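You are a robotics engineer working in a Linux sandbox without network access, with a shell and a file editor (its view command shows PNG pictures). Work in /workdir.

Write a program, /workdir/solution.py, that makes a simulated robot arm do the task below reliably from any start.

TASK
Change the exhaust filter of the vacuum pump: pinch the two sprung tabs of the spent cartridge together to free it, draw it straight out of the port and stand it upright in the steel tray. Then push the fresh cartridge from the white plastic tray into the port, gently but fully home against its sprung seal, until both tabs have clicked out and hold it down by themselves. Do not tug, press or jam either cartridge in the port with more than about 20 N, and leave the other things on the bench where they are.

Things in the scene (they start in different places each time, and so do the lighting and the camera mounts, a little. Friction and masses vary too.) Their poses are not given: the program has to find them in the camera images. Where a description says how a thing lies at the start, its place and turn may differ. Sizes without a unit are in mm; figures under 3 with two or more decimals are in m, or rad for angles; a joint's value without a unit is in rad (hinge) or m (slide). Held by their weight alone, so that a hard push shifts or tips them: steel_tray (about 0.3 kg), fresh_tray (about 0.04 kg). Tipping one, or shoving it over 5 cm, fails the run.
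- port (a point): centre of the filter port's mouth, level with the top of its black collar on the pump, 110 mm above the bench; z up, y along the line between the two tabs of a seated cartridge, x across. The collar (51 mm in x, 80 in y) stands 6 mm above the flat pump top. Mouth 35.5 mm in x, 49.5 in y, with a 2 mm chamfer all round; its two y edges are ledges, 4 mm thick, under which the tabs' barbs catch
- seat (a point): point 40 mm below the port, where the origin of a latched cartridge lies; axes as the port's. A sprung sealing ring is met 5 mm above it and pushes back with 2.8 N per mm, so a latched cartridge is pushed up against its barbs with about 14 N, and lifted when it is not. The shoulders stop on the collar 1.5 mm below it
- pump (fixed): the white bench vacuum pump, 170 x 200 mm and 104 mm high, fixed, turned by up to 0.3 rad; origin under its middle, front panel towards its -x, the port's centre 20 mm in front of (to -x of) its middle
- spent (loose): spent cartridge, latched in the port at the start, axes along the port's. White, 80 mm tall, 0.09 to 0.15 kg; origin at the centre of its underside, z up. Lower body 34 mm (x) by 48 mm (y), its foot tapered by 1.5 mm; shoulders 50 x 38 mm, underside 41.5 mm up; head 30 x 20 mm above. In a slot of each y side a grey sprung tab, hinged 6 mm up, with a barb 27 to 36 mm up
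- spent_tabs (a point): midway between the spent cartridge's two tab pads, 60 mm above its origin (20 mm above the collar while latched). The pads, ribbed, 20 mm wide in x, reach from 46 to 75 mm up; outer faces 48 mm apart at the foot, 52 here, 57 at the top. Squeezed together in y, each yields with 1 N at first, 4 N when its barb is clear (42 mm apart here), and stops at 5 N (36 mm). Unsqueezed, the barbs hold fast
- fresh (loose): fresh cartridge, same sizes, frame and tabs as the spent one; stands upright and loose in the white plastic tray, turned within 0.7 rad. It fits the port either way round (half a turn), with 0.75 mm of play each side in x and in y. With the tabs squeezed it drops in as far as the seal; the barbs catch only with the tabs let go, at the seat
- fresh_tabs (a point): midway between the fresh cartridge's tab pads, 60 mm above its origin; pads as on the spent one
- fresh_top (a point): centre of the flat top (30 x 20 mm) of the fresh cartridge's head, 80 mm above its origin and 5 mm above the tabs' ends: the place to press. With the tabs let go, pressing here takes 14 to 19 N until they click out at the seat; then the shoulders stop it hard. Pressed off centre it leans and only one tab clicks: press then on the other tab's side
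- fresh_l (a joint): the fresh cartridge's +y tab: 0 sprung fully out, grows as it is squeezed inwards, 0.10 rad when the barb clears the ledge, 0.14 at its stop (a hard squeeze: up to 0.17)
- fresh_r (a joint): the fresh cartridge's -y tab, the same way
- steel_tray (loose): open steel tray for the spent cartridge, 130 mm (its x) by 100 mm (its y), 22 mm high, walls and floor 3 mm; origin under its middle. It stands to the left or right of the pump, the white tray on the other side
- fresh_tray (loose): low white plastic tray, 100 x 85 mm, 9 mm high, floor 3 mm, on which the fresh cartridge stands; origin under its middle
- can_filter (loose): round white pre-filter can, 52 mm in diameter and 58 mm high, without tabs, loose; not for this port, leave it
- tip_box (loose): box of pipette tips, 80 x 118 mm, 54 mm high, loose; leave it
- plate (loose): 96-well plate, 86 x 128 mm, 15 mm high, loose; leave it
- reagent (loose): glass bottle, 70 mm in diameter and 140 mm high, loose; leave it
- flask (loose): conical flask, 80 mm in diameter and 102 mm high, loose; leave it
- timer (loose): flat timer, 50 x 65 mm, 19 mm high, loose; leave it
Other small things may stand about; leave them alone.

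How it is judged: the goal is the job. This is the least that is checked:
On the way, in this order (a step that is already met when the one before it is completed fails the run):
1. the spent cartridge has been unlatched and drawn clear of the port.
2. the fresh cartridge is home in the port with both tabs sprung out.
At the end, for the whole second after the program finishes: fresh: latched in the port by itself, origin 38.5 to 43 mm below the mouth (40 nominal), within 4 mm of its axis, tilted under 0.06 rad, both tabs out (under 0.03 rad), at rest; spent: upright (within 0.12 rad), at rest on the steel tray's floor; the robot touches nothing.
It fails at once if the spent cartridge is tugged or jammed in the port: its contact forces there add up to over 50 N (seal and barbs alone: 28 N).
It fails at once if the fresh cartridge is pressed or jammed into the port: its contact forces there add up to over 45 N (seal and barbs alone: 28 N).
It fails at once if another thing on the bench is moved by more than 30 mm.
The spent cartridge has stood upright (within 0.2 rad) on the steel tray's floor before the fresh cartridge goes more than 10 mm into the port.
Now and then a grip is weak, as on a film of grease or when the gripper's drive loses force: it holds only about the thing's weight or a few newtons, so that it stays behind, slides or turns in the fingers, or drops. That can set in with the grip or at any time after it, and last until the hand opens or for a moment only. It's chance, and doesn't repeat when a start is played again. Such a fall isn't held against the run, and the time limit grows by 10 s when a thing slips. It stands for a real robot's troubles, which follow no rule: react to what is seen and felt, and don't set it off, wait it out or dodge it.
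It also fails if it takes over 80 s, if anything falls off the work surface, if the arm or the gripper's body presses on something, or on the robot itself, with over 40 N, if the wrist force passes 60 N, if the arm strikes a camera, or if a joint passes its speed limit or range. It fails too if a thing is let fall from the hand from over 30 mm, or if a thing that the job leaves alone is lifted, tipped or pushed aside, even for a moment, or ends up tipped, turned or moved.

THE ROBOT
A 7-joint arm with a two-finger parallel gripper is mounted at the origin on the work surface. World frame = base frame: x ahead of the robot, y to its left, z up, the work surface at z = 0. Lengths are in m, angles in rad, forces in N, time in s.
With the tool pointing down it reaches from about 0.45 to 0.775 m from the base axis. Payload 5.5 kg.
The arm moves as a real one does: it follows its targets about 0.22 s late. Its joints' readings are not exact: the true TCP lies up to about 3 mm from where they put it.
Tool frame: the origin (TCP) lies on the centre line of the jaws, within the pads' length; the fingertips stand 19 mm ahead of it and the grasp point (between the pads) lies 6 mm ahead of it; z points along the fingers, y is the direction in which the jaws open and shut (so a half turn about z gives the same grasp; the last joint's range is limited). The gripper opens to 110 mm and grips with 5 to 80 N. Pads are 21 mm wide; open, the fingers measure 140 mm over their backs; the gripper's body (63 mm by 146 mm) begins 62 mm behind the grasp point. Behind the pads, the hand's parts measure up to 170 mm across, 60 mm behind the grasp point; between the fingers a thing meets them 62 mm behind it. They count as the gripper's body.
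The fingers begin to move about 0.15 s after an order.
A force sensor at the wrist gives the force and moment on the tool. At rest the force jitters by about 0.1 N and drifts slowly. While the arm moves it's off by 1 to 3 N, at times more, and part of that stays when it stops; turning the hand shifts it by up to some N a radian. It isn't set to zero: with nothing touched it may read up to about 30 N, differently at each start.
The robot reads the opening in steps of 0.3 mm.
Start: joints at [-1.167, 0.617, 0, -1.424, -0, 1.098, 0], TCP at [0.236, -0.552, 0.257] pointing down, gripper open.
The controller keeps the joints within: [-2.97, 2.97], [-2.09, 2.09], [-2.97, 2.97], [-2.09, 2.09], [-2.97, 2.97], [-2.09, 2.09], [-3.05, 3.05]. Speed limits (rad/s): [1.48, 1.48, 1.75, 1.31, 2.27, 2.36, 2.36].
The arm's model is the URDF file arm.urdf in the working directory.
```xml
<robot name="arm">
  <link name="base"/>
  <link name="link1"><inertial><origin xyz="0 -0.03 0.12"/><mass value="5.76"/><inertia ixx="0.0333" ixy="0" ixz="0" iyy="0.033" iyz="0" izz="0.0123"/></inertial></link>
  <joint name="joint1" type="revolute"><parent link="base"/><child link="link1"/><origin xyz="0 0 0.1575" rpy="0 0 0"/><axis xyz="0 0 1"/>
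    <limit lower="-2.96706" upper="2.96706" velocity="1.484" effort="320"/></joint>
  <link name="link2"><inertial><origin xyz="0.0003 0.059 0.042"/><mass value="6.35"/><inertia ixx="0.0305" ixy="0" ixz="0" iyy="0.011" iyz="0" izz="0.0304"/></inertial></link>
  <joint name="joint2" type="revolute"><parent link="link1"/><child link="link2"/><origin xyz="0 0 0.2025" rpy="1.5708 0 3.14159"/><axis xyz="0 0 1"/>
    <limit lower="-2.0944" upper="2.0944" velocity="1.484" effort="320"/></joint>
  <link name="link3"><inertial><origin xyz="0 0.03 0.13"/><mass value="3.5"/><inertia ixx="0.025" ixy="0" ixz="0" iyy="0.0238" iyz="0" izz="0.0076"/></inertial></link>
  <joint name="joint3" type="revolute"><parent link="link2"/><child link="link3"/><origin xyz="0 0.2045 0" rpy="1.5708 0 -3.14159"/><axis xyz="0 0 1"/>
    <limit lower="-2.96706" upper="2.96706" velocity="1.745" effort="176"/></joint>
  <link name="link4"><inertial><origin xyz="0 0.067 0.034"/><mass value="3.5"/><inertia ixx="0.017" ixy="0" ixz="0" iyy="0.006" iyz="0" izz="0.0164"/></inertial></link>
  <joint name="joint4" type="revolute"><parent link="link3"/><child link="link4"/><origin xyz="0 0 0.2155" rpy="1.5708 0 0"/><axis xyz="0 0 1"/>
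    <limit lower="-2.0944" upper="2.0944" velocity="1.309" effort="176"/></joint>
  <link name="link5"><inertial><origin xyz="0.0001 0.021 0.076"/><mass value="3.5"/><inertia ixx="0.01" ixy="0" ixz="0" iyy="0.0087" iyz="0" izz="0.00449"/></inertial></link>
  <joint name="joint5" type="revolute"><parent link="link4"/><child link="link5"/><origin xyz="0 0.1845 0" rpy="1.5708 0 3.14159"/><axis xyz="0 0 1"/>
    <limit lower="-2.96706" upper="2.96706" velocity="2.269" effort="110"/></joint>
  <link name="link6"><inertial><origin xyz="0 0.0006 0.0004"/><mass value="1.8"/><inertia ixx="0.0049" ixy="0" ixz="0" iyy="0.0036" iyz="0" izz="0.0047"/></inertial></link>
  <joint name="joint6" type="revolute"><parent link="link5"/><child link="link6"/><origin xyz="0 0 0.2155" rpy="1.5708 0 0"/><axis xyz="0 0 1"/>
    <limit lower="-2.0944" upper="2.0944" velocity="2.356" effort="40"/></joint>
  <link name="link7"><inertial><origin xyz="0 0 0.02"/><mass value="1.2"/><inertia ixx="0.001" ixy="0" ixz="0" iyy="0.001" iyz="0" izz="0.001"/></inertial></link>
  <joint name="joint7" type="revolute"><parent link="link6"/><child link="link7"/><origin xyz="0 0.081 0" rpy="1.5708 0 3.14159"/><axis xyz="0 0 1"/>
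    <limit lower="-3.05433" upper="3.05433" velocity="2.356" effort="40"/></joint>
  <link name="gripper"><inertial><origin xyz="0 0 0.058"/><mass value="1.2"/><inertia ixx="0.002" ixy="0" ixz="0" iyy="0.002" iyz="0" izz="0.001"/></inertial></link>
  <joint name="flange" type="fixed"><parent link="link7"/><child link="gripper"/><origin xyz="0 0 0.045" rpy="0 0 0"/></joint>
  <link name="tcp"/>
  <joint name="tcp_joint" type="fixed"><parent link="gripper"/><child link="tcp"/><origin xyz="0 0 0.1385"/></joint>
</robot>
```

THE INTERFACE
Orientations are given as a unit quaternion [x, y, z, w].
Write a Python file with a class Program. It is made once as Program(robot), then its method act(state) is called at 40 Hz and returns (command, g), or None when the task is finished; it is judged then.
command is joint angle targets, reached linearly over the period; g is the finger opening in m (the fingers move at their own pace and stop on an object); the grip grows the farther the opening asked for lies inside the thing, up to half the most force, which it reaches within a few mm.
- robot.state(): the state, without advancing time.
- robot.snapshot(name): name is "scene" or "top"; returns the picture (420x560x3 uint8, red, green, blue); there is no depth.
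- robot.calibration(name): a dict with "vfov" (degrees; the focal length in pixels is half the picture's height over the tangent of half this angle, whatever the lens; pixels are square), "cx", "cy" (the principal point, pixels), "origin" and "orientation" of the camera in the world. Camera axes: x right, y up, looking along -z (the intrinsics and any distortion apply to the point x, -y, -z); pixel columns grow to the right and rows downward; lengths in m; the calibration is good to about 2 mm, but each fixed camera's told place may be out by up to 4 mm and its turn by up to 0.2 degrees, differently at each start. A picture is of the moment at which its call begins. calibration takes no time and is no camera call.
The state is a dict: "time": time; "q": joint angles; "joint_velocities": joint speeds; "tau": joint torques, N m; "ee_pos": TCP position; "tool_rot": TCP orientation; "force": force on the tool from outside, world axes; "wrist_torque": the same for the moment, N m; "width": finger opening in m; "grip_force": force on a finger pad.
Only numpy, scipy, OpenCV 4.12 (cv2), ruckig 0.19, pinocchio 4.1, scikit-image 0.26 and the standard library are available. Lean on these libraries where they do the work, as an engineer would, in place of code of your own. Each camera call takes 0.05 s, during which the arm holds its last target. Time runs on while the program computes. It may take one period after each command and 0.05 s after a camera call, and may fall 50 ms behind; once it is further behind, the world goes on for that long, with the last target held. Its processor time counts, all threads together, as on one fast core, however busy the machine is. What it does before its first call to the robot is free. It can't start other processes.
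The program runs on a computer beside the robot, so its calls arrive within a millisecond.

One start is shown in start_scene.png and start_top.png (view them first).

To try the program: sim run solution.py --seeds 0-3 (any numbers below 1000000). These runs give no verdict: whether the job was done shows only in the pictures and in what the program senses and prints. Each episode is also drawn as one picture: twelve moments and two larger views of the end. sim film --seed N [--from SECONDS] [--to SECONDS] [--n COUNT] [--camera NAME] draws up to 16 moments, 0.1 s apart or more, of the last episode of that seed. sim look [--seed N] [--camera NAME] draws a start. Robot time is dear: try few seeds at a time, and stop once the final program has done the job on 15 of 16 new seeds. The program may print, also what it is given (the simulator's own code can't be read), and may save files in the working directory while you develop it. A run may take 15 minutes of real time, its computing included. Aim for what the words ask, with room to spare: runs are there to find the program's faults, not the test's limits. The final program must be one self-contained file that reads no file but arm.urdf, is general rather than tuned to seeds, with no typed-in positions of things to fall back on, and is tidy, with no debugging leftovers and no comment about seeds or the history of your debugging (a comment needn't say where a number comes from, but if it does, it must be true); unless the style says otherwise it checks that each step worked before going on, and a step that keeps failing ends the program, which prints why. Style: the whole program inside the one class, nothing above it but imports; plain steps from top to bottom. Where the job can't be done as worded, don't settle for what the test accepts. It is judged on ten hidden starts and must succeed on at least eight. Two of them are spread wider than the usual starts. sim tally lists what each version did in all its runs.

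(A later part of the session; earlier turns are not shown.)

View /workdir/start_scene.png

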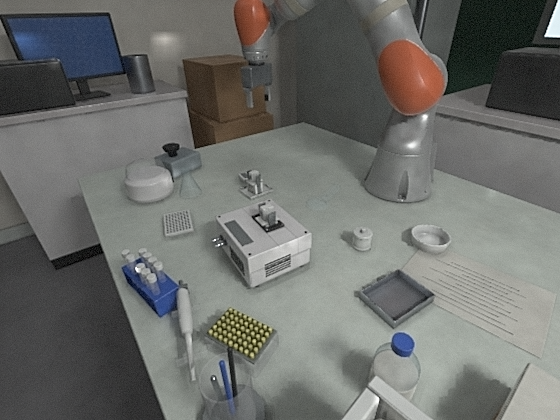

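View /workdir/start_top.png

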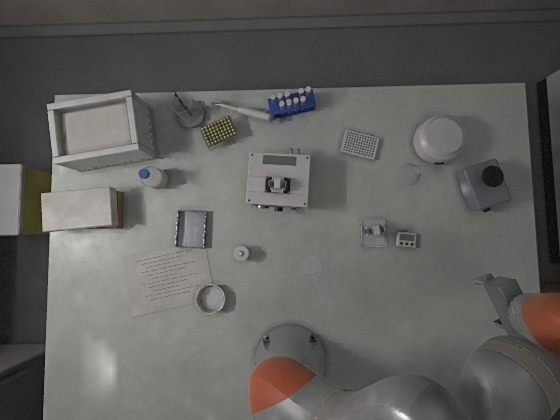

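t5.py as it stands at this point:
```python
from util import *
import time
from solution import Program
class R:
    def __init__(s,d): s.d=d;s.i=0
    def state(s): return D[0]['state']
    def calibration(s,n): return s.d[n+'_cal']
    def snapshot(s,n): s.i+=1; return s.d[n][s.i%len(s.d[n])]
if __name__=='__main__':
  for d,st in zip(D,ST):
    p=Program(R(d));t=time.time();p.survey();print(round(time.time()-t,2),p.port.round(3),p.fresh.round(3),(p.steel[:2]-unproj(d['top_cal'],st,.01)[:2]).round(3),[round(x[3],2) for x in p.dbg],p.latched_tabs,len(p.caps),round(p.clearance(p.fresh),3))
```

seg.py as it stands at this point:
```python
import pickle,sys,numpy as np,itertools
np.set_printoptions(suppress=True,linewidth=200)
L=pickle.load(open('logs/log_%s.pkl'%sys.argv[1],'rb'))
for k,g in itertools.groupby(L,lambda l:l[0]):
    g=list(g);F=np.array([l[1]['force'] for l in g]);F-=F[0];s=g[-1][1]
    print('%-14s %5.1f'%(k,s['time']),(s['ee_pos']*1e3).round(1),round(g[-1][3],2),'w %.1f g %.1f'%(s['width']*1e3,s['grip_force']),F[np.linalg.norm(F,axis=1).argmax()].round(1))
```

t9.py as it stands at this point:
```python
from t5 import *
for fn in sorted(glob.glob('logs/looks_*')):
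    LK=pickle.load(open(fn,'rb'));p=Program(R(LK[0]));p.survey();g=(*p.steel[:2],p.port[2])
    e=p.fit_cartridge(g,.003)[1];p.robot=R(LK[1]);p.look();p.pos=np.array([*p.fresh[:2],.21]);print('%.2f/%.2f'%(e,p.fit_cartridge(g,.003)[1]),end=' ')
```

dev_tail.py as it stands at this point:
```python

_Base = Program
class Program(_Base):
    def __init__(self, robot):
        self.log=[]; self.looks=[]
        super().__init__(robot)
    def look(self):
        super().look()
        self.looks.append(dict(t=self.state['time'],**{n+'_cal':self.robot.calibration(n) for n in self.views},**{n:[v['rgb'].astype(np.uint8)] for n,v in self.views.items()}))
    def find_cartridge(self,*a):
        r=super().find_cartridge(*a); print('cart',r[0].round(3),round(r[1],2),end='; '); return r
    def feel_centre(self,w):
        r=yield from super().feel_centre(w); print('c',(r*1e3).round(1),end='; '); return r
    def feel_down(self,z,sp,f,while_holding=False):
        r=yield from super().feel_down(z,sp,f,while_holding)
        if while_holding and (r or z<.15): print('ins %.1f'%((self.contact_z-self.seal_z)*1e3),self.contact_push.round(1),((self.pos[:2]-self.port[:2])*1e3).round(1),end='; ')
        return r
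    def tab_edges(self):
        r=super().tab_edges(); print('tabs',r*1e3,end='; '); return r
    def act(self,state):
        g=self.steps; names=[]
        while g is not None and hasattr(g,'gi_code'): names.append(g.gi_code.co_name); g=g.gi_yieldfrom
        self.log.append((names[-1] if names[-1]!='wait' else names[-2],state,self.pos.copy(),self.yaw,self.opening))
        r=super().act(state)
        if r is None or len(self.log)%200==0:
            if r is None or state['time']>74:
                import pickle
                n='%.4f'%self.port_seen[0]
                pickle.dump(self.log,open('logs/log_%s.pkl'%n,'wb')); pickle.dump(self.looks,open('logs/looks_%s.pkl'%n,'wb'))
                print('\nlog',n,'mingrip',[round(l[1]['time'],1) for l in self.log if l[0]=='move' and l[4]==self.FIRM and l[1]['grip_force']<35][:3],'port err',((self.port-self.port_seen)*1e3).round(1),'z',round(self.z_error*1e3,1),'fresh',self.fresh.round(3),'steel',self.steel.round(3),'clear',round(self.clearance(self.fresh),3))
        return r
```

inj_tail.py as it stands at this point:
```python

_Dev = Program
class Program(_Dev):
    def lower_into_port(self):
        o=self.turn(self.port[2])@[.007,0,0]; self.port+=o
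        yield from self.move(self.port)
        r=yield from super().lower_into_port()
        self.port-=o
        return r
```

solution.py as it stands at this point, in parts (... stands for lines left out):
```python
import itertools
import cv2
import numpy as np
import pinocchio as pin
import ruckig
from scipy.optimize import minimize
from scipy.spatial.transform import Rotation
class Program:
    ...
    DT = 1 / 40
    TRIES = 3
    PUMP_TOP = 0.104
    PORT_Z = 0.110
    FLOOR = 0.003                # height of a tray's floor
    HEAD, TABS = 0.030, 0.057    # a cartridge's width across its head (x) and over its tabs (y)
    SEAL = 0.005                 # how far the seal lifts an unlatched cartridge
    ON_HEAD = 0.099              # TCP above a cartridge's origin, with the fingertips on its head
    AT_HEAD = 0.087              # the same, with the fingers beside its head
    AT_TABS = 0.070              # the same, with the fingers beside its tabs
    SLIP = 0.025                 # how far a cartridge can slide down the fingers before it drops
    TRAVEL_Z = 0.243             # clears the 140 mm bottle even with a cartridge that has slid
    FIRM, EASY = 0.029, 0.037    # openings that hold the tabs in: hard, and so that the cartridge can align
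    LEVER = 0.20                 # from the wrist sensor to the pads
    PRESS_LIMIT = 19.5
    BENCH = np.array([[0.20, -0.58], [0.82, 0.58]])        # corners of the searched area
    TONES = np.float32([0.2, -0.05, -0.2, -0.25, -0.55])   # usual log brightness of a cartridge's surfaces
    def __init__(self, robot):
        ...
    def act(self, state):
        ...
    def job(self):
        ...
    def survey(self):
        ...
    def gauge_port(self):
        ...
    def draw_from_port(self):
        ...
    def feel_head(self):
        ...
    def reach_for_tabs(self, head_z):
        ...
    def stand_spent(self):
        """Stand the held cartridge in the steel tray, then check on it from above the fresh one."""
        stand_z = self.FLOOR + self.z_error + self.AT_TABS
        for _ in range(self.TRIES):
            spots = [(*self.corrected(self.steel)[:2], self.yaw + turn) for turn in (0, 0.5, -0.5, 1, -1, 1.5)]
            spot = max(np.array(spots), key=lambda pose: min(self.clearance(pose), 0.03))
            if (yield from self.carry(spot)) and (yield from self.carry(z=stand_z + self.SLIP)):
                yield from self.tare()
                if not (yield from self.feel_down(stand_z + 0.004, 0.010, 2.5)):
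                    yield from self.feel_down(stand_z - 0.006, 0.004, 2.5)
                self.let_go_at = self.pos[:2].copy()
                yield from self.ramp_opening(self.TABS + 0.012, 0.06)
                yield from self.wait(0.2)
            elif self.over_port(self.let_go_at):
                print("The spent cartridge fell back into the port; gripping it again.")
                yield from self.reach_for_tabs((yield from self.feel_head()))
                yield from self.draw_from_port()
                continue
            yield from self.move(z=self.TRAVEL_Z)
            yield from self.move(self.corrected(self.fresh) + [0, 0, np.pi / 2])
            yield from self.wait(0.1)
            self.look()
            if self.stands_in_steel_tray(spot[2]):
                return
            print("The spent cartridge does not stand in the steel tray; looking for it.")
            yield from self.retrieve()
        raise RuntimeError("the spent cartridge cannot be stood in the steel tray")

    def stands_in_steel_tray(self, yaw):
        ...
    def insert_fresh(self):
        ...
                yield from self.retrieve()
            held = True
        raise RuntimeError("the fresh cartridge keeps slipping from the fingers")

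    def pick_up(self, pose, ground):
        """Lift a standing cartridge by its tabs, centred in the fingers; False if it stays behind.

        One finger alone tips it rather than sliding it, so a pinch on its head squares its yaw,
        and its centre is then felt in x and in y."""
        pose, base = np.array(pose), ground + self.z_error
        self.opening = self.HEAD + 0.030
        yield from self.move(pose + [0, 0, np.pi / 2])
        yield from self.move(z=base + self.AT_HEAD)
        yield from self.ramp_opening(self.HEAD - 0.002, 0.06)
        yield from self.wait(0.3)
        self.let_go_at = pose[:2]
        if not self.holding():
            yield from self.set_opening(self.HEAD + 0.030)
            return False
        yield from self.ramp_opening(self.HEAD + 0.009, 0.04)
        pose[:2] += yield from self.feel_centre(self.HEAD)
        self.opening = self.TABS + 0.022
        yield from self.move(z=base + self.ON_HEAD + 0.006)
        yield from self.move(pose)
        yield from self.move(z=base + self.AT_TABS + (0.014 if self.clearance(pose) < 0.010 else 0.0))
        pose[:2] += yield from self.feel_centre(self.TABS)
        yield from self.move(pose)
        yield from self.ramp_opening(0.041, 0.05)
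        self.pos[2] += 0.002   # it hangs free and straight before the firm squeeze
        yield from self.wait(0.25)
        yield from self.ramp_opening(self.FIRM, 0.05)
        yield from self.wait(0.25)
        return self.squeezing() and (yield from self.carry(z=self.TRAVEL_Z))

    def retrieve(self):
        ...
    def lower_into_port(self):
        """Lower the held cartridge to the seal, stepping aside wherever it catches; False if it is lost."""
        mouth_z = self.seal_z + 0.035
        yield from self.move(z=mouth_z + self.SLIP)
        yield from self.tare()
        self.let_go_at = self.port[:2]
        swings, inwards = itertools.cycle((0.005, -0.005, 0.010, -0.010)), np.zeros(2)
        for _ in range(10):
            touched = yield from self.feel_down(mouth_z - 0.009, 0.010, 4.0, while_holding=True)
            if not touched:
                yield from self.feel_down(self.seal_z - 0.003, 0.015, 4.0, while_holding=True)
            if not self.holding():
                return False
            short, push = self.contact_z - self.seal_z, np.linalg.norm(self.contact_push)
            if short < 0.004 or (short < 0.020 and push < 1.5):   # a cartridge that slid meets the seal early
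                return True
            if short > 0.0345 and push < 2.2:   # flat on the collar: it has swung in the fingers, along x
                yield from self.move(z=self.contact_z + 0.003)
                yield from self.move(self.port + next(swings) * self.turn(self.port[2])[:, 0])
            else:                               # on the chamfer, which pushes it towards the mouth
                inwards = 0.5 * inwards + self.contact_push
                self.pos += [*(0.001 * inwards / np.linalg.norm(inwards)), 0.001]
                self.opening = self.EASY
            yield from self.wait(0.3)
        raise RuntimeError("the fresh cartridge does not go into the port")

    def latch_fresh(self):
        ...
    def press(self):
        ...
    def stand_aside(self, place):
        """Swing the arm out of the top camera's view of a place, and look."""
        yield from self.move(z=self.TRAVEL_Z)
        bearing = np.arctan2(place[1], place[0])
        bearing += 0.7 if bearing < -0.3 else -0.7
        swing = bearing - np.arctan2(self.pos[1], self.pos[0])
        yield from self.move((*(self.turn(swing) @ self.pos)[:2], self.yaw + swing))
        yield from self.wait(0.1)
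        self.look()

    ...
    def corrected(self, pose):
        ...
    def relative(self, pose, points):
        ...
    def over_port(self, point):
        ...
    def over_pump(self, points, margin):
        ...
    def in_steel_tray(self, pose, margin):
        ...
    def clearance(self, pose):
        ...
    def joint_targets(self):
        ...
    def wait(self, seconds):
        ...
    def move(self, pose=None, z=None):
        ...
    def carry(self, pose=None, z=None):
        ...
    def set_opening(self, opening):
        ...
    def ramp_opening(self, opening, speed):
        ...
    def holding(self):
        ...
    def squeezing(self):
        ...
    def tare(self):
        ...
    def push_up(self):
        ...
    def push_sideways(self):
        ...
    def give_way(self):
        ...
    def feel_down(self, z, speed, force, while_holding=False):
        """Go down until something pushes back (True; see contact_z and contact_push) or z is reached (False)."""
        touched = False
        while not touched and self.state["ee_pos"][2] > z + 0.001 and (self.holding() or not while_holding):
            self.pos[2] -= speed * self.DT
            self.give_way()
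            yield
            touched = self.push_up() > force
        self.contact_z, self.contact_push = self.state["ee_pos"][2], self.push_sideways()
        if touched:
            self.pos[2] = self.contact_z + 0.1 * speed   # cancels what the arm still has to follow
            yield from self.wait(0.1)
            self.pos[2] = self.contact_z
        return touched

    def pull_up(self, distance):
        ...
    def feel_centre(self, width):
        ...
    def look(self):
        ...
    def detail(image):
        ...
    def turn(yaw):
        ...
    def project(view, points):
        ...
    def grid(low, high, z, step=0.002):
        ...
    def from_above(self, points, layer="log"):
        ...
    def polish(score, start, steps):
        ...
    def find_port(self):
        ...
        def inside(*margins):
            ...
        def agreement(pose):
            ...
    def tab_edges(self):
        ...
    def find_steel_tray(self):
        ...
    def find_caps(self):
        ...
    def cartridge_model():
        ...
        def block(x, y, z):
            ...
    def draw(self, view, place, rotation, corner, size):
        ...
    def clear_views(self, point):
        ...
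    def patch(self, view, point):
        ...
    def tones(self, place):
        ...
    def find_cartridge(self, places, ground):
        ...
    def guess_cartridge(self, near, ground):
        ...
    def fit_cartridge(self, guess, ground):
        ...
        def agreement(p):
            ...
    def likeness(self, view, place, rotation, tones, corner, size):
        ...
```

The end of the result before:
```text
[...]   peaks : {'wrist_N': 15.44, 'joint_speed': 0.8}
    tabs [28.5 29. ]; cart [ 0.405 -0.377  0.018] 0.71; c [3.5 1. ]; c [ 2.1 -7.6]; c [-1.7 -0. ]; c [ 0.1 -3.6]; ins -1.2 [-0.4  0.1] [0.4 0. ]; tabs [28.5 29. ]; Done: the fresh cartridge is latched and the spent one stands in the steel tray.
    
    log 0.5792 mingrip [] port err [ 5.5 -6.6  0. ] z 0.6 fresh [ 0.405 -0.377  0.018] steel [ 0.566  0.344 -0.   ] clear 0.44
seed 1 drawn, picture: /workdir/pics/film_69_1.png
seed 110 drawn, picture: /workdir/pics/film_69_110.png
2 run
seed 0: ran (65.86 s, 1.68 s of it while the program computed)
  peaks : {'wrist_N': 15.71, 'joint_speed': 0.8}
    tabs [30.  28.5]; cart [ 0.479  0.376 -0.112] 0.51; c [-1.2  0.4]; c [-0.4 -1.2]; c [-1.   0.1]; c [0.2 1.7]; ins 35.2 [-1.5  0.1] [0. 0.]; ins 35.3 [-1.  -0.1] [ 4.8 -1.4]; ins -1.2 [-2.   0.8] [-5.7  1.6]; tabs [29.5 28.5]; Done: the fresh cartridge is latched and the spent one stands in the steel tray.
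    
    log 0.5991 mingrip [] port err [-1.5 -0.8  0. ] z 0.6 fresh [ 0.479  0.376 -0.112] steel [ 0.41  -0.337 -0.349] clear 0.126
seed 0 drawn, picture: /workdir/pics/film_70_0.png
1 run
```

```bash
cd /workdir; python -c "
from t5 import *
L=pickle.load(open('logs/looks_0.5735.pkl','rb'))[0]
p=Program(R(L));p.look();q,s=p.find_port();print(q,s)
loc=p.grid((-.09,-.12),(.13,.12),.104,.0003);I=p.from_above(loc@p.turn(q[2]).T+[*q[:2],0],'rgb').copy()
for x in(-.055,.095):
  for y in(-.09,.09): cv2.drawMarker(I,(int((y+.12)/.0003),int((x+.09)/.0003)),(255,0,0))
f=lambda x,y:(int((y+.12)/.0003),int((x+.09)/.0003))
cv2.rectangle(I,f(-.0255,-.04),f(.0255,.04),(255,0,0));cv2.rectangle(I,f(.066,-.055),f(.096,.055),(255,0,0))
save('a.png',I)
for fn in sorted(glob.glob('logs/looks_*')):
  p=Program(R(pickle.load(open(fn,'rb'))[0]));p.look();print(round(p.find_port()[1],2),end=' ')
"; python seg.py 0.5735 | sed -n 1,20p
```

View /workdir/a.png

```text
[0.57347144 0.02249291 0.19280379] 0.9008644431714877
0.91 0.9 0.92 0.9 0.89 0.9 0.92 0.89 0.91 0.94 0.93 0.93 0.93 0.92 0.93 0.92 0.92 0.93 0.89 0.94 job              0.0 [ 235.7 -551.8  256.5] 1.97 w 110.5 g 0.0 [0. 0. 0.]
move             5.1 [573.5  22.5 158.9] 1.76 w 67.9 g 0.0 [ 2.1 -2.  -1. ]
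tare             5.4 [573.5  22.5 157.2] 1.76 w 67.9 g 0.0 [0.6 0.4 0.4]
feel_centre      6.9 [573.8  22.5 157.1] 1.76 w 48.7 g 2.1 [4.4 1.2 0.2]
move             8.1 [583.8  24.5 173.3] 1.76 w 53.1 g 0.0 [ 0.2 -0.2 -1.2]
set_opening      8.4 [583.8  24.5 174.9] 1.76 w 1.4 g 0.0 [-0.1 -0.2 -0.5]
tare             8.8 [583.8  24.5 175. ] 1.76 w 0.3 g 0.0 [-0.1 -0.2  0.3]
feel_down       10.2 [584.   24.5 169.5] 1.76 w 0.3 g 2.9 [0.5 0.9 7.5]
move            12.6 [583.8  24.5 147.4] 3.33 w 88.9 g 0.0 [-0.   0.9 -4.9]
tare            12.9 [583.8  24.5 145.8] 3.33 w 88.9 g 0.0 [ 0.4 -0.4 -0.1]
feel_centre     15.2 [583.8  24.4 145.6] 3.33 w 57.5 g 1.1 [ 0.3 -2.   0.1]
move            15.4 [583.8  24.3 145.6] 3.33 w 61.5 g 0.0 [-0.5  0.1  0.2]
tare            15.7 [584.   23.4 145.6] 3.33 w 61.5 g 0.0 [ 0.2 -0.1  0.2]
draw_from_port  17.4 [584.1  23.2 145.7] 3.33 w 32.1 g 39.9 [ 0.1 -0.1  4.7]
pull_up         18.9 [584.   23.2 178.8] 3.33 w 32.1 g 39.9 [-0.2 -0.5 -2.7]
carry           22.9 [ 426.6 -345.2  100.3] 3.33 w 32.1 g 39.9 [-0.7  3.6  0.7]
tare            23.2 [ 426.5 -345.2   98.7] 3.33 w 32.1 g 39.9 [-0.4 -0.2  0.8]
feel_down       26.3 [ 426.6 -345.2   74.2] 3.33 w 32.1 g 40.0 [-1.4  2.  10.2]
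ramp_opening    26.9 [ 426.5 -345.2   74.2] 3.33 w 58.5 g 0.2 [ 1.  -1.  -6.1]
stand_spent     27.1 [ 426.6 -345.2   74.2] 3.33 w 68.3 g 0.0 [-0.   0.  -0.4]
```

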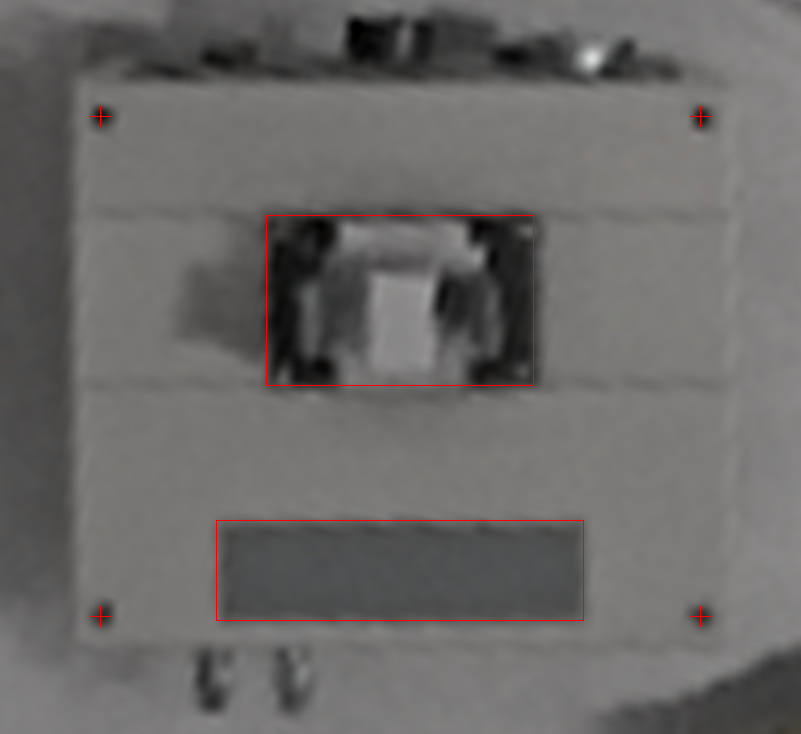

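```bash
cd /workdir; python seg.py 0.5735 | sed -n 21,60p; python - <<'E'
import pickle,numpy as np
np.set_printoptions(suppress=True,precision=2,linewidth=200)
L=pickle.load(open('logs/log_0.5735.pkl','rb'))
i=[k for k,l in enumerate(L) if l[0]=='tare'][-1];z=np.mean([np.r_[l[1]['force'],l[1]['wrist_torque']] for l in L[i-5:i]],0)
for l in L[i:]:
    s=l[1];w=np.r_[s['force'],s['wrist_torque']]-z
    if w[2]>2 : print('%.2f'%s['time'],s['ee_pos']*1e3,w,round(s['width']*1e3,1),round(s['grip_force'],1))
E
```

```text
move            30.8 [439.6 171.1 243. ] 4.43 w 69.0 g 0.0 [0.7 3.  0.4]
stand_spent     30.9 [439.1 171.9 243. ] 4.43 w 69.0 g 0.0 [-0.5 -0.6  0.3]
move            32.4 [438.8 172.5  92.4] 4.43 w 60.2 g 0.0 [0.1 0.1 3.1]
ramp_opening    33.0 [438.8 172.5  90.6] 4.43 w 38.2 g 0.0 [-0.   0.   0.6]
pick_up         33.3 [438.8 172.5  90.6] 4.43 w 30.1 g 39.5 [ 0.2 -0.2  0.4]
ramp_opening    33.5 [438.8 172.5  90.6] 4.43 w 31.8 g 0.0 [0.2 0.1 0.7]
tare            33.8 [438.8 172.5  90.6] 4.43 w 38.9 g 0.0 [-0.  -0.1  0.4]
feel_centre     34.7 [438.8 172.5  90.6] 4.43 w 30.1 g 39.5 [-0.3  0.2 -0.5]
move            37.5 [438.4 172.5  75.3] 6.0 w 79.1 g 0.0 [-1.6 -0.8 -0.9]
tare            37.8 [438.4 172.6  73.8] 6.0 w 79.1 g 0.0 [ 0.3 -0.3  0.7]
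feel_centre     39.2 [438.5 172.6  73.6] 6.0 w 61.2 g 0.2 [-0.2  0.6  0.4]
move            39.5 [438.8 173.9  73.6] 6.0 w 65.6 g 0.0 [ 0.2 -0.8  0.1]
ramp_opening    40.0 [439.4 175.7  73.7] 6.0 w 50.0 g 1.9 [-0.5  0.4  4.3]
pick_up         40.2 [439.3 175.7  74.9] 6.0 w 41.2 g 3.4 [ 0.7 -0.1 -5.4]
ramp_opening    40.5 [439.3 175.7  75.5] 6.0 w 37.9 g 7.4 [-0.1  0.2 -0.2]
pick_up         40.7 [439.3 175.7  75.6] 6.0 w 32.4 g 40.0 [ 0.1  0.  -0.5]
carry           43.9 [583.   24.8 243. ] 3.33 w 32.4 g 40.0 [2.5 1.8 0.5]
move            44.7 [584.   23.3 207.5] 3.33 w 32.4 g 40.0 [-1.3  0.4 -1.3]
tare            45.0 [584.   23.3 205.7] 3.33 w 32.4 g 40.0 [ 0.5 -0.  -0.3]
feel_down       48.2 [584.2  23.3 176.3] 3.33 w 32.4 g 39.9 [3.1 0.8 5.8]
lower_into_port  48.5 [584.8  23.5 177.7] 3.33 w 37.2 g 10.4 [-2.2  0.4  1.9]
feel_down       48.9 [585.1  23.5 176.5] 3.33 w 37.2 g 9.0 [ 1.4 -0.8  5.7]
lower_into_port  49.2 [585.7  23.6 177.6] 3.33 w 37.2 g 9.6 [-1.9  0.6 -1.7]
feel_down       49.5 [585.8  23.6 177. ] 3.33 w 37.2 g 9.3 [-2.  -0.1  5.7]
lower_into_port  49.8 [585.2  23.5 178.1] 3.33 w 37.2 g 9.7 [ 2.2  0.7 -3. ]
feel_down       50.3 [585.   23.4 176.6] 3.33 w 37.2 g 9.1 [-0.2 -0.3  6.4]
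lower_into_port  50.6 [584.2  23.3 177.8] 3.33 w 37.2 g 9.6 [-0.3  1.  -0.9]
feel_down       50.9 [584.3  23.3 176.9] 3.33 w 37.2 g 9.3 [2.  0.3 5.5]
lower_into_port  51.2 [584.7  23.6 178. ] 3.33 w 37.2 g 9.7 [-1.5 -0.8 -2.5]
feel_down       51.7 [585.   23.6 176.6] 3.33 w 37.2 g 9.1 [-0.4 -0.1  5.9]
lower_into_port  52.0 [585.4  24.2 177.7] 3.33 w 37.2 g 9.6 [-1.1 -0.1 -1.5]
feel_down       52.3 [585.5  24.3 176.9] 3.33 w 37.2 g 9.3 [-2.4  0.2  5.8]
lower_into_port  52.6 [584.9  24.1 178. ] 3.33 w 37.2 g 9.7 [ 1.8  0.4 -3.6]
feel_down       53.0 [584.8  24.  176.6] 3.33 w 37.2 g 9.1 [0.1 0.6 6.2]
lower_into_port  53.3 [584.   23.9 177.8] 3.33 w 37.2 g 9.6 [-0.2  0.4 -1.9]
feel_down       53.7 [584.   23.9 176.8] 3.33 w 37.2 g 8.9 [1.8 0.2 4.7]
lower_into_port  54.0 [584.5  24.1 178. ] 3.33 w 37.2 g 9.3 [-1.3 -0.3 -1.3]
feel_down       54.5 [584.7  24.1 176. ] 3.33 w 37.2 g 8.4 [ 1.4 -0.4  7. ]
lower_into_port  54.8 [585.4  24.1 177.3] 3.33 w 37.2 g 9.1 [-0.2 -0.7  3.7]
48.07 [584.08  23.28 177.3 ] [ 0.92  0.19  2.26  0.07 -0.23 -0.01] 32.4 40.0
48.09 [584.13  23.31 177.08] [ 1.15  0.31  3.13  0.1  -0.33 -0.01] 32.4 40.0
48.12 [584.21  23.31 176.9 ] [ 2.03  0.44  4.04  0.13 -0.41 -0.03] 32.4 40.0
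48.14 [584.24  23.33 176.67] [ 2.4   0.45  5.31  0.17 -0.52 -0.03] 32.4 40.0
48.17 [584.33  23.33 176.5 ] [ 2.98  0.68  5.76  0.19 -0.61 -0.05] 32.4 40.0
48.77 [584.99  23.58 177.16] [-0.11  0.17  2.31 -0.03  0.03 -0.01] 37.2 9.5
48.79 [585.    23.57 177.  ] [-0.55  0.31  3.62 -0.04  0.09 -0.04] 37.2 9.4
48.82 [585.03  23.57 176.87] [-0.53  0.32  5.5  -0.05  0.11 -0.05] 37.2 9.3
48.84 [585.07  23.54 176.7 ] [ 1.27 -0.16  3.3  -0.13 -0.19 -0.06] 37.2 9.2
48.87 [585.14  23.55 176.53] [ 1.3  -0.56  5.67 -0.15 -0.18 -0.09] 37.2 9.0
48.89 [585.15  23.54 176.45] [ 0.94 -0.65  5.04 -0.16 -0.16 -0.09] 37.2 9.0
48.92 [585.14  23.52 176.52] [ 0.86 -0.62  3.28 -0.14 -0.12 -0.09] 37.2 9.0
48.94 [585.11  23.51 176.6 ] [ 0.55 -0.58  2.02 -0.11 -0.06 -0.1 ] 37.2 9.1
49.39 [585.85  23.64 177.51] [-1.73  0.09  2.6  -0.07  0.36 -0.03] 37.2 9.5
49.42 [585.86  23.65 177.4 ] [-2.37  0.31  3.64 -0.06  0.45 -0.04] 37.2 9.5
49.44 [585.86  23.64 177.29] [-2.61  0.15  4.48 -0.11  0.49 -0.02] 37.2 9.4
49.47 [585.86  23.66 177.17] [-3.25 -0.07  5.7  -0.14  0.63 -0.06] 37.2 9.3
49.49 [585.85  23.65 177.02] [-3.3  -0.    6.27 -0.2   0.7  -0.04] 37.2 9.3
49.52 [585.82  23.64 176.95] [-3.25 -0.05  5.46 -0.2   0.69 -0.05] 37.2 9.3
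49.54 [585.79  23.64 176.99] [-2.72 -0.07  4.07 -0.22  0.58 -0.06] 37.2 9.3
49.57 [585.8   23.62 177.09] [-2.11 -0.41  2.87 -0.24  0.47 -0.07] 37.2 9.4
50.14 [584.95  23.42 177.16] [ 0.03 -0.12  2.25 -0.01  0.02 -0.02] 37.2 9.5
50.17 [585.01  23.44 177.04] [-0.12  0.05  4.11  0.01  0.06 -0.04] 37.2 9.4
50.19 [585.01  23.41 176.84] [-0.36 -0.13  6.34  0.01  0.1  -0.05] 37.2 9.3
50.22 [585.04  23.43 176.69] [ 1.48 -0.7   3.95 -0.11 -0.24 -0.06] 37.2 9.2
50.24 [585.08  23.41 176.59] [ 1.6  -0.86  3.48 -0.12 -0.19 -0.08] 37.2 9.1
50.27 [585.04  23.41 176.62] [ 0.93 -0.61  2.55 -0.08 -0.12 -0.09] 37.2 9.1
50.77 [584.11  23.29 177.64] [ 1.23 -0.24  2.74  0.03 -0.21 -0.02] 37.2 9.5
50.79 [584.12  23.28 177.51] [ 1.72  0.17  2.93  0.06 -0.27 -0.02] 37.2 9.5
50.82 [584.16  23.29 177.4 ] [ 1.82  0.15  3.47  0.09 -0.32 -0.02] 37.2 9.4
50.84 [584.2   23.29 177.25] [ 2.07  0.26  4.07  0.13 -0.37 -0.03] 37.2 9.4
50.87 [584.21  23.3  177.08] [ 2.44  0.07  4.81  0.15 -0.45 -0.03] 37.2 9.3
50.89 [584.27  23.32 176.92] [ 2.76  0.14  5.76  0.17 -0.5  -0.04] 37.2 9.2
50.92 [584.28  23.33 176.87] [ 2.54  0.38  5.11  0.2  -0.45 -0.06] 37.2 9.2
50.94 [584.25  23.32 176.91] [ 2.21  0.22  3.88  0.19 -0.4  -0.05] 37.2 9.3
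50.97 [584.22  23.32 177.01] [ 1.52  0.58  2.62  0.2  -0.34 -0.03] 37.2 9.3
51.54 [584.91  23.65 177.14] [ 0.14 -0.28  2.86  0.01  0.03 -0.03] 37.2 9.5
51.57 [584.93  23.69 176.98] [-0.24 -0.32  4.54 -0.    0.06 -0.03] 37.2 9.4
51.59 [584.96  23.69 176.8 ] [-0.44 -0.14  6.37 -0.    0.08 -0.04] 37.2 9.3
51.62 [585.    23.66 176.64] [ 1.09 -0.75  4.45 -0.1  -0.23 -0.07] 37.2 9.1
51.64 [585.06  23.66 176.56] [ 1.17 -0.68  4.41 -0.1  -0.18 -0.06] 37.2 9.1
51.67 [585.04  23.64 176.61] [ 0.99 -0.42  3.22 -0.05 -0.12 -0.07] 37.2 9.1
51.69 [584.99  23.63 176.7 ] [ 0.39 -0.41  2.04 -0.08 -0.07 -0.09] 37.2 9.1
52.14 [585.58  24.25 177.62] [-1.2  -0.3   2.05 -0.07  0.23 -0.03] 37.2 9.5
52.17 [585.59  24.26 177.52] [-1.64 -0.27  3.32 -0.05  0.32 -0.01] 37.2 9.5
52.19 [585.59  24.26 177.4 ] [-1.98 -0.41  3.53 -0.11  0.37 -0.02] 37.2 9.5
52.22 [585.57  24.28 177.26] [-2.19 -0.55  4.63 -0.15  0.45 -0.04] 37.2 9.4
52.24 [585.57  24.28 177.09] [-2.77 -0.4   5.97 -0.16  0.57 -0.04] 37.2 9.4
52.27 [585.57  24.27 176.95] [-3.13 -0.48  6.56 -0.18  0.65 -0.05] 37.2 9.3
52.29 [585.54  24.27 176.88] [-2.79 -0.63  6.16 -0.21  0.6  -0.06] 37.2 9.3
52.32 [585.51  24.26 176.91] [-2.64 -0.57  4.47 -0.21  0.53 -0.04] 37.2 9.3
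52.34 [585.52  24.26 177.02] [-1.8  -0.74  3.22 -0.23  0.45 -0.05] 37.2 9.4
52.92 [584.71  24.04 177.15] [ 0.5   0.09  2.37  0.03 -0.06 -0.01] 37.2 9.5
52.94 [584.74  24.03 176.99] [ 0.16  0.43  4.25  0.03 -0.03 -0.03] 37.2 9.4
52.97 [584.76  24.05 176.81] [ 0.11  0.24  5.95  0.03 -0.01 -0.04] 37.2 9.3
52.99 [584.81  24.05 176.67] [ 1.71 -0.31  4.17 -0.07 -0.29 -0.06] 37.2 9.1
53.02 [584.84  24.04 176.58] [ 1.41 -0.37  3.9  -0.07 -0.26 -0.09] 37.2 9.0
53.04 [584.83  24.   176.62] [ 0.95 -0.28  3.01 -0.06 -0.19 -0.08] 37.2 9.1
53.54 [583.87  23.89 177.61] [ 1.46  0.34  2.03  0.02 -0.3  -0.01] 37.2 9.5
53.57 [583.89  23.86 177.48] [ 1.75  0.32  2.9   0.03 -0.34 -0.03] 37.2 9.4
53.59 [583.92  23.88 177.36] [ 1.81  0.4   3.57  0.1  -0.39 -0.05] 37.2 9.4
53.62 [583.97  23.9  177.22] [ 2.23  0.33  4.27  0.12 -0.44 -0.06] 37.2 9.3
53.64 [584.01  23.92 177.06] [ 2.53  0.49  4.77  0.15 -0.51 -0.05] 37.2 9.3
53.67 [584.02  23.91 176.88] [ 2.64 -0.01  4.12  0.04 -0.48 -0.02] 37.2 9.1
53.69 [584.    23.88 176.8 ] [ 2.05  0.35  3.28  0.07 -0.4  -0.03] 37.2 8.9
53.72 [583.96  23.88 176.84] [ 1.86  0.52  2.47  0.1  -0.37 -0.04] 37.2 8.9
54.34 [584.71  24.16 176.91] [ 0.18  0.19  3.19 -0.03  0.06 -0.03] 37.2 9.1
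54.37 [584.75  24.15 176.74] [ 1.24 -0.11  2.42 -0.06 -0.14 -0.05] 37.2 8.9
54.39 [584.79  24.15 176.54] [ 1.3  -0.48  4.66 -0.09 -0.14 -0.06] 37.2 8.8
54.42 [584.85  24.14 176.37] [ 1.68 -0.71  6.19 -0.1  -0.21 -0.07] 37.2 8.7
54.44 [584.92  24.13 176.22] [ 1.79 -0.37  6.86 -0.08 -0.25 -0.09] 37.2 8.6
```

```bash
cd /workdir; python - <<'E'
s=open('solution.py').read()
def rep(a,b,n=1):
    global s
    assert s.count(a)==n,a
    s=s.replace(a,b)
rep('''        self.contact_z, self.contact_push = self.state["ee_pos"][2], self.push_sideways()
''','''        self.contact_z, self.contact_push, self.contact_twist = self.state["ee_pos"][2], self.push_sideways(), 0.0
''')
rep('''            yield from self.wait(0.1)
            self.pos[2] = self.contact_z
''','''            for _ in range(4):
                yield
                self.contact_twist += (self.state["wrist_torque"][2] - self.zero[5]) / 4
            self.pos[2] = self.contact_z
''')
rep('(True; see contact_z and contact_push)','(True; see contact_z, _push, _twist)')
rep('''which pushes it towards the mouth
''','''which pushes and turns it towards the mouth
''')
rep('''                self.opening = self.EASY
''','''                self.yaw += np.clip(0.5 * self.contact_twist, -0.03, 0.03)
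                self.opening = self.EASY
''')
rep('so a pinch on its head squares its yaw,','so a pinch on its head roughly squares its yaw,')
open('solution.py','w').write(s)
s=open('dev_tail.py').read()
s=s.replace("self.contact_push.round(1),","self.contact_push.round(1),'tw %.3f yaw %.3f'%(self.contact_twist,(self.yaw-self.port[2]+1)%np.pi-1),")
open('dev_tail.py','w').write(s)
open('inj_tail.py','w').write('''
_Dev = Program
class Program(_Dev):
    def lower_into_port(self):
        o={'0.60':[.002,0,-.1],'0.58':[0,.002,.1]}['%.2f'%self.port_seen[0]]
        yield from self.move(self.port+o)
        return (yield from super().lower_into_port())
''')
E
cat solution.py dev_tail.py > dev.py; sim run dev.py --seeds 110 | grep -v -e printed | sed 's/(forces.*limit)//'; cat solution.py dev_tail.py inj_tail.py > inj.py; sim run inj.py --seeds 0-1 | grep -v -e printed | sed 's/(forces.*limit)//'
```

```text
seed 110: ran (61.63 s, 1.93 s of it while the program computed)
  peaks : {'wrist_N': 15.67, 'joint_speed': 0.8}
    tabs [30.  28.5]; cart [ 0.428  0.172 -0.285] 0.53; c [10.3  2. ]; c [ 0.2 -1.2]; c [-0.4  0.1]; c [0.9 3.1]; ins 31.1 [2.7 0.9] tw -0.045 yaw -0.000 [0. 0.]; ins -0.1 [-1.8  0.5] tw -0.132 yaw -0.022 [0.6 0.3]; tabs [30.  28.5]; Done: the fresh cartridge is latched and the spent one stands in the steel tray.
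    
    log 0.5735 mingrip [] port err [10.6  0.8  0. ] z 0.6 fresh [ 0.428  0.172 -0.285] steel [ 0.416 -0.346 -0.262] clear 0.189
seed 110 drawn, picture: /workdir/pics/film_71_110.png
1 run
seed 0: ran (64.94 s, 1.89 s of it while the program computed)
  peaks : {'wrist_N': 15.59, 'joint_speed': 0.8}
    tabs [30.  28.5]; cart [ 0.479  0.376 -0.112] 0.51; c [-1.2  0.4]; c [-0.4 -1.2]; c [-0.4  0. ]; c [0.2 1.7]; ins 33.1 [-1.   0.3] tw 0.015 yaw -0.100 [2. 0.]; ins 30.8 [-0.5 -0.4] tw 0.113 yaw -0.092 [1.  0.3]; ins 30.3 [ 2.  -0.8] tw 0.098 yaw -0.062 [0.1 0. ]; ins -0.9 [-1.5  0.6] tw 0.039 yaw -0.032 [0.9 0.1]; tabs [29.5 28.5]; Done: the fresh cartridge is latched and the spent one stands in the steel tray.
    
    log 0.5991 mingrip [] port err [-1.5 -0.8  0. ] z 0.6 fresh [ 0.479  0.376 -0.112] steel [ 0.41  -0.337 -0.349] clear 0.126
seed 1: ran (62.95 s, 1.48 s of it while the program computed)
  peaks : {'wrist_N': 15.48, 'joint_speed': 0.8}
    tabs [28.5 29. ]; cart [ 0.405 -0.377  0.018] 0.71; c [3.5 1. ]; c [ 2.1 -7.6]; c [-1.7 -0. ]; c [ 0.1 -3.6]; ins 31.7 [ 0.3 -1.4] tw -0.083 yaw 0.100 [0. 2.]; ins 31.2 [ 0.9 -0. ] tw -0.070 yaw 0.070 [0.2 1. ]; ins -0.1 [-1.7 -0.7] tw -0.179 yaw 0.040 [0.8 0. ]; tabs [28.5 29. ]; Done: the fresh cartridge is latched and the spent one stands in the steel tray.
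    
    log 0.5792 mingrip [] port err [ 5.5 -6.6  0. ] z 0.6 fresh [ 0.405 -0.377  0.018] steel [ 0.566  0.344 -0.   ] clear 0.44
seed 0 drawn, picture: /workdir/pics/film_73_0.png
seed 1 drawn, picture: /workdir/pics/film_73_1.png
2 run
```

```bash
cd /workdir; awk 'length>120' solution.py; for r in 200-207 208-215; do sim run solution.py --seeds $r | grep -v -e printed -e drawn | sed 's/(forces.*limit)//'; sim tally | tail -1; done; python -c "
import cv2,glob,numpy as np
o=[]
for s in range(200,216):
    i=cv2.imread(glob.glob('pics/film_*_%d.png'%s)[0])[675:,600:][140:400,180:500].copy();i=cv2.resize(i,None,fx=1.5,fy=1.5,interpolation=cv2.INTER_CUBIC);cv2.putText(i,str(s),(5,20),0,.7,(0,255,255),2);o.append(i)
cv2.imwrite('a.png',np.vstack([np.hstack(o[k:k+4]) for k in range(0,16,4)]))"
```

View /workdir/a.png

```text
seed 200: ran (61.23 s, 1.77 s of it while the program computed)
  peaks : {'wrist_N': 15.13, 'joint_speed': 0.79}
    Done: the fresh cartridge is latched and the spent one stands in the steel tray.
seed 201: ran (61.03 s, 1.46 s of it while the program computed)
  peaks : {'wrist_N': 15.36, 'joint_speed': 0.79}
    Done: the fresh cartridge is latched and the spent one stands in the steel tray.
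seed 202: ran (61.43 s, 1.68 s of it while the program computed)
  peaks : {'wrist_N': 15.41, 'joint_speed': 0.79}
    Done: the fresh cartridge is latched and the spent one stands in the steel tray.
seed 203: ran (61.43 s, 1.51 s of it while the program computed)
  peaks : {'wrist_N': 15.53, 'joint_speed': 0.8}
    Done: the fresh cartridge is latched and the spent one stands in the steel tray.
seed 204: ran (61.45 s, 1.3 s of it while the program computed)
  peaks : {'wrist_N': 15.22, 'joint_speed': 0.79}
    Done: the fresh cartridge is latched and the spent one stands in the steel tray.
seed 205: ran (60.22 s, 1.32 s of it while the program computed)
  peaks : {'wrist_N': 15.03, 'joint_speed': 0.79}
    Done: the fresh cartridge is latched and the spent one stands in the steel tray.
seed 206: ran (60.91 s, 1.31 s of it while the program computed)
  peaks : {'wrist_N': 15.18, 'joint_speed': 0.8}
    Done: the fresh cartridge is latched and the spent one stands in the steel tray.
seed 207: ran (60.69 s, 1.57 s of it while the program computed)
  peaks : {'wrist_N': 14.95, 'joint_speed': 0.79}
    Done: the fresh cartridge is latched and the spent one stands in the steel tray.
8 run
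version 16, solution.py as it stands: 8 runs, on seeds 200-207; peak wrist force 16 N, highest fall 0 mm, largest shift of a thing to be left alone 0 mm
seed 208: ran (61.2 s, 1.72 s of it while the program computed)
  peaks : {'wrist_N': 14.88, 'joint_speed': 0.8}
    Done: the fresh cartridge is latched and the spent one stands in the steel tray.
seed 209: ran (61.95 s, 1.57 s of it while the program computed)
  peaks : {'wrist_N': 15.1, 'joint_speed': 0.8}
    Done: the fresh cartridge is latched and the spent one stands in the steel tray.
seed 210: ran (60.22 s, 1.57 s of it while the program computed)
  peaks : {'wrist_N': 15.5, 'joint_speed': 0.79}
    Done: the fresh cartridge is latched and the spent one stands in the steel tray.
seed 211: ran (60.47 s, 1.37 s of it while the program computed)
  peaks : {'wrist_N': 15.39, 'joint_speed': 0.79}
    Done: the fresh cartridge is latched and the spent one stands in the steel tray.
seed 212: ran (61.9 s, 1.7 s of it while the program computed)
  peaks : {'wrist_N': 15.08, 'joint_speed': 0.79}
    Done: the fresh cartridge is latched and the spent one stands in the steel tray.
seed 213: ran (60.34 s, 1.27 s of it while the program computed)
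  peaks : {'wrist_N': 15.63, 'joint_speed': 0.8}
    Done: the fresh cartridge is latched and the spent one stands in the steel tray.
seed 214: ran (59.84 s, 1.47 s of it while the program computed)
  peaks : {'wrist_N': 15.27, 'joint_speed': 0.79}
    Done: the fresh cartridge is latched and the spent one stands in the steel tray.
seed 215: ran (60.63 s, 1.61 s of it while the program computed)
  peaks : {'wrist_N': 14.97, 'joint_speed': 0.79}
    Done: the fresh cartridge is latched and the spent one stands in the steel tray.
8 run
version 16, solution.py as it stands: 16 runs, on seeds 200-215; peak wrist force 16 N, highest fall 0 mm, largest shift of a thing to be left alone 0 mm
```

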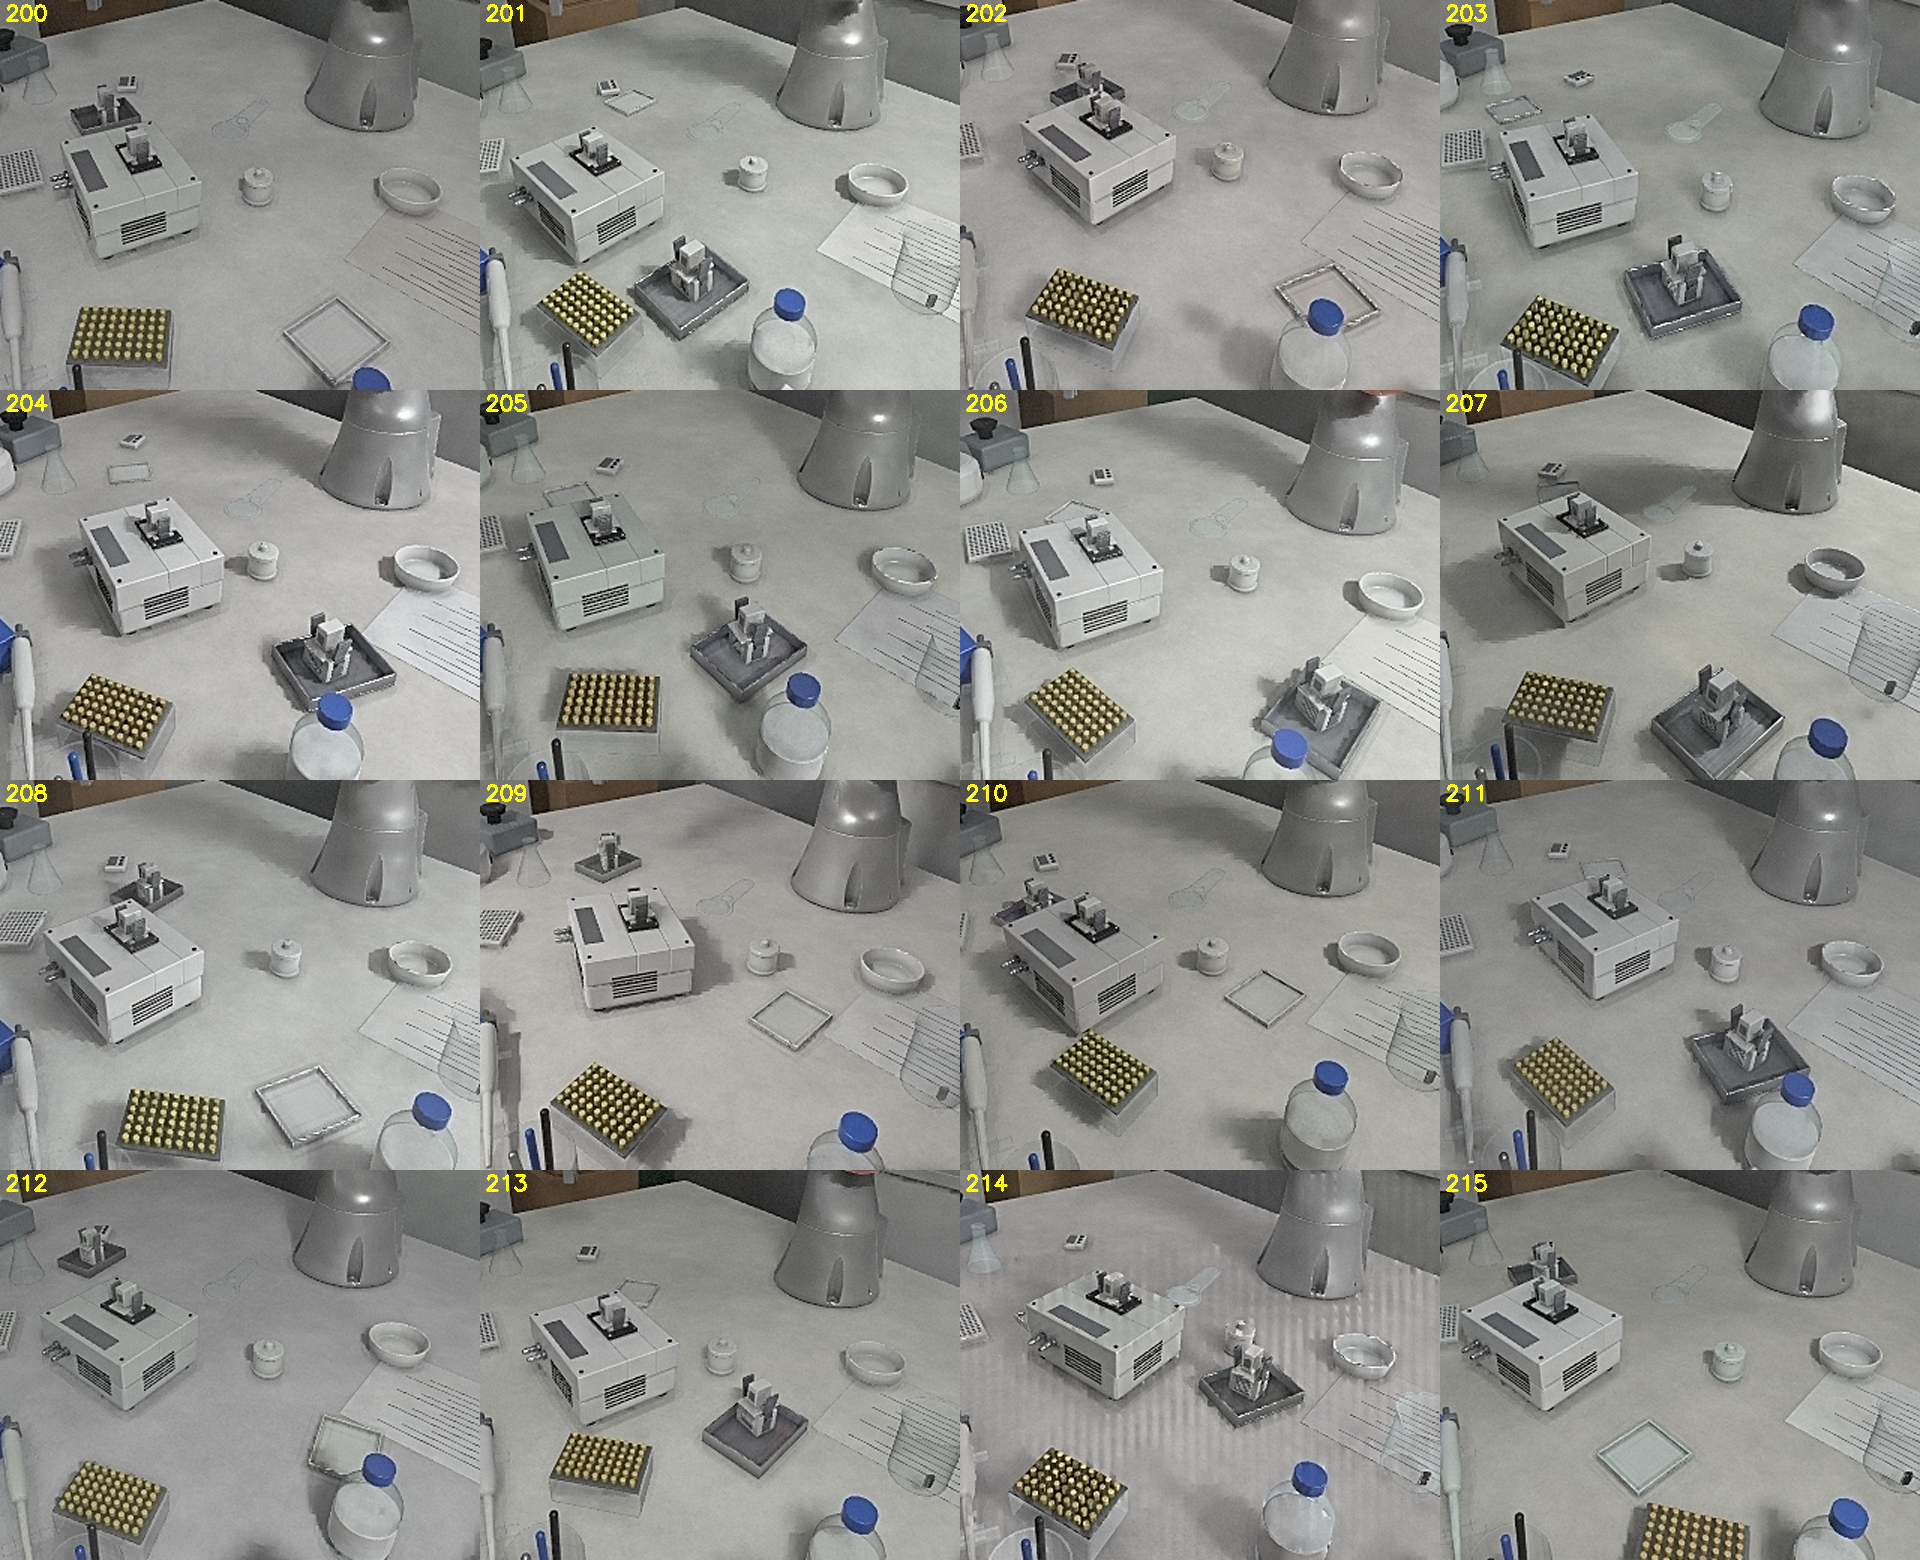

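```bash
cd /workdir; grep -n -i -E "seed|dbg|debug|pickle|print|open\(" solution.py; sim tally
```

```text
62:            print(f"Stopped: {reason}.")
75:        print("Done: the fresh cartridge is latched and the spent one stands in the steel tray.")
130:            print("The cartridge stayed in the port; gripping it again.")
167:                print("The spent cartridge fell back into the port; gripping it again.")
177:            print("The spent cartridge does not stand in the steel tray; looking for it.")
194:            print("The fresh cartridge slipped from the fingers; looking for it.")
294:            print("The tabs have not both clicked out; pressing again.")
versions 1-4: 26 runs
version 5, dev.py: 10 runs, on seeds 1,4,10,12-18; peak wrist force 16 N, highest fall 0 mm, largest shift of a thing to be left alone 0 mm
version 6, inj.py: 6 runs, on seeds 0-5; peak wrist force 61 N, highest fall 37 mm, largest shift of a thing to be left alone 0 mm
version 7, inj.py: 3 runs, on seeds 0,4-5; peak wrist force 16 N, highest fall 29 mm, largest shift of a thing to be left alone 0 mm
version 8, inj.py: 3 runs, on seeds 0-2; peak wrist force 16 N, highest fall 0 mm, largest shift of a thing to be left alone 0 mm
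version 9, inj.py: 1 runs, on seeds 0; peak wrist force 16 N, highest fall 0 mm, largest shift of a thing to be left alone 0 mm
version 10, solution.py: 16 runs, on seeds 100-115; peak wrist force 19 N, highest fall 0 mm, largest shift of a thing to be left alone 56 mm
version 11, dev.py: 2 runs, on seeds 104,110; peak wrist force 16 N, highest fall 0 mm, largest shift of a thing to be left alone 0 mm
version 12, dev.py: 2 runs, on seeds 1,110; peak wrist force 15 N, highest fall 0 mm, largest shift of a thing to be left alone 0 mm
version 13, inj.py: 1 runs, on seeds 0; peak wrist force 16 N, highest fall 0 mm, largest shift of a thing to be left alone 0 mm
version 14, dev.py: 1 runs, on seeds 110; peak wrist force 16 N, highest fall 0 mm, largest shift of a thing to be left alone 0 mm
version 15, inj.py: 2 runs, on seeds 0-1; peak wrist force 16 N, highest fall 0 mm, largest shift of a thing to be left alone 0 mm
version 16, solution.py as it stands: 16 runs, on seeds 200-215; peak wrist force 16 N, highest fall 0 mm, largest shift of a thing to be left alone 0 mm
```

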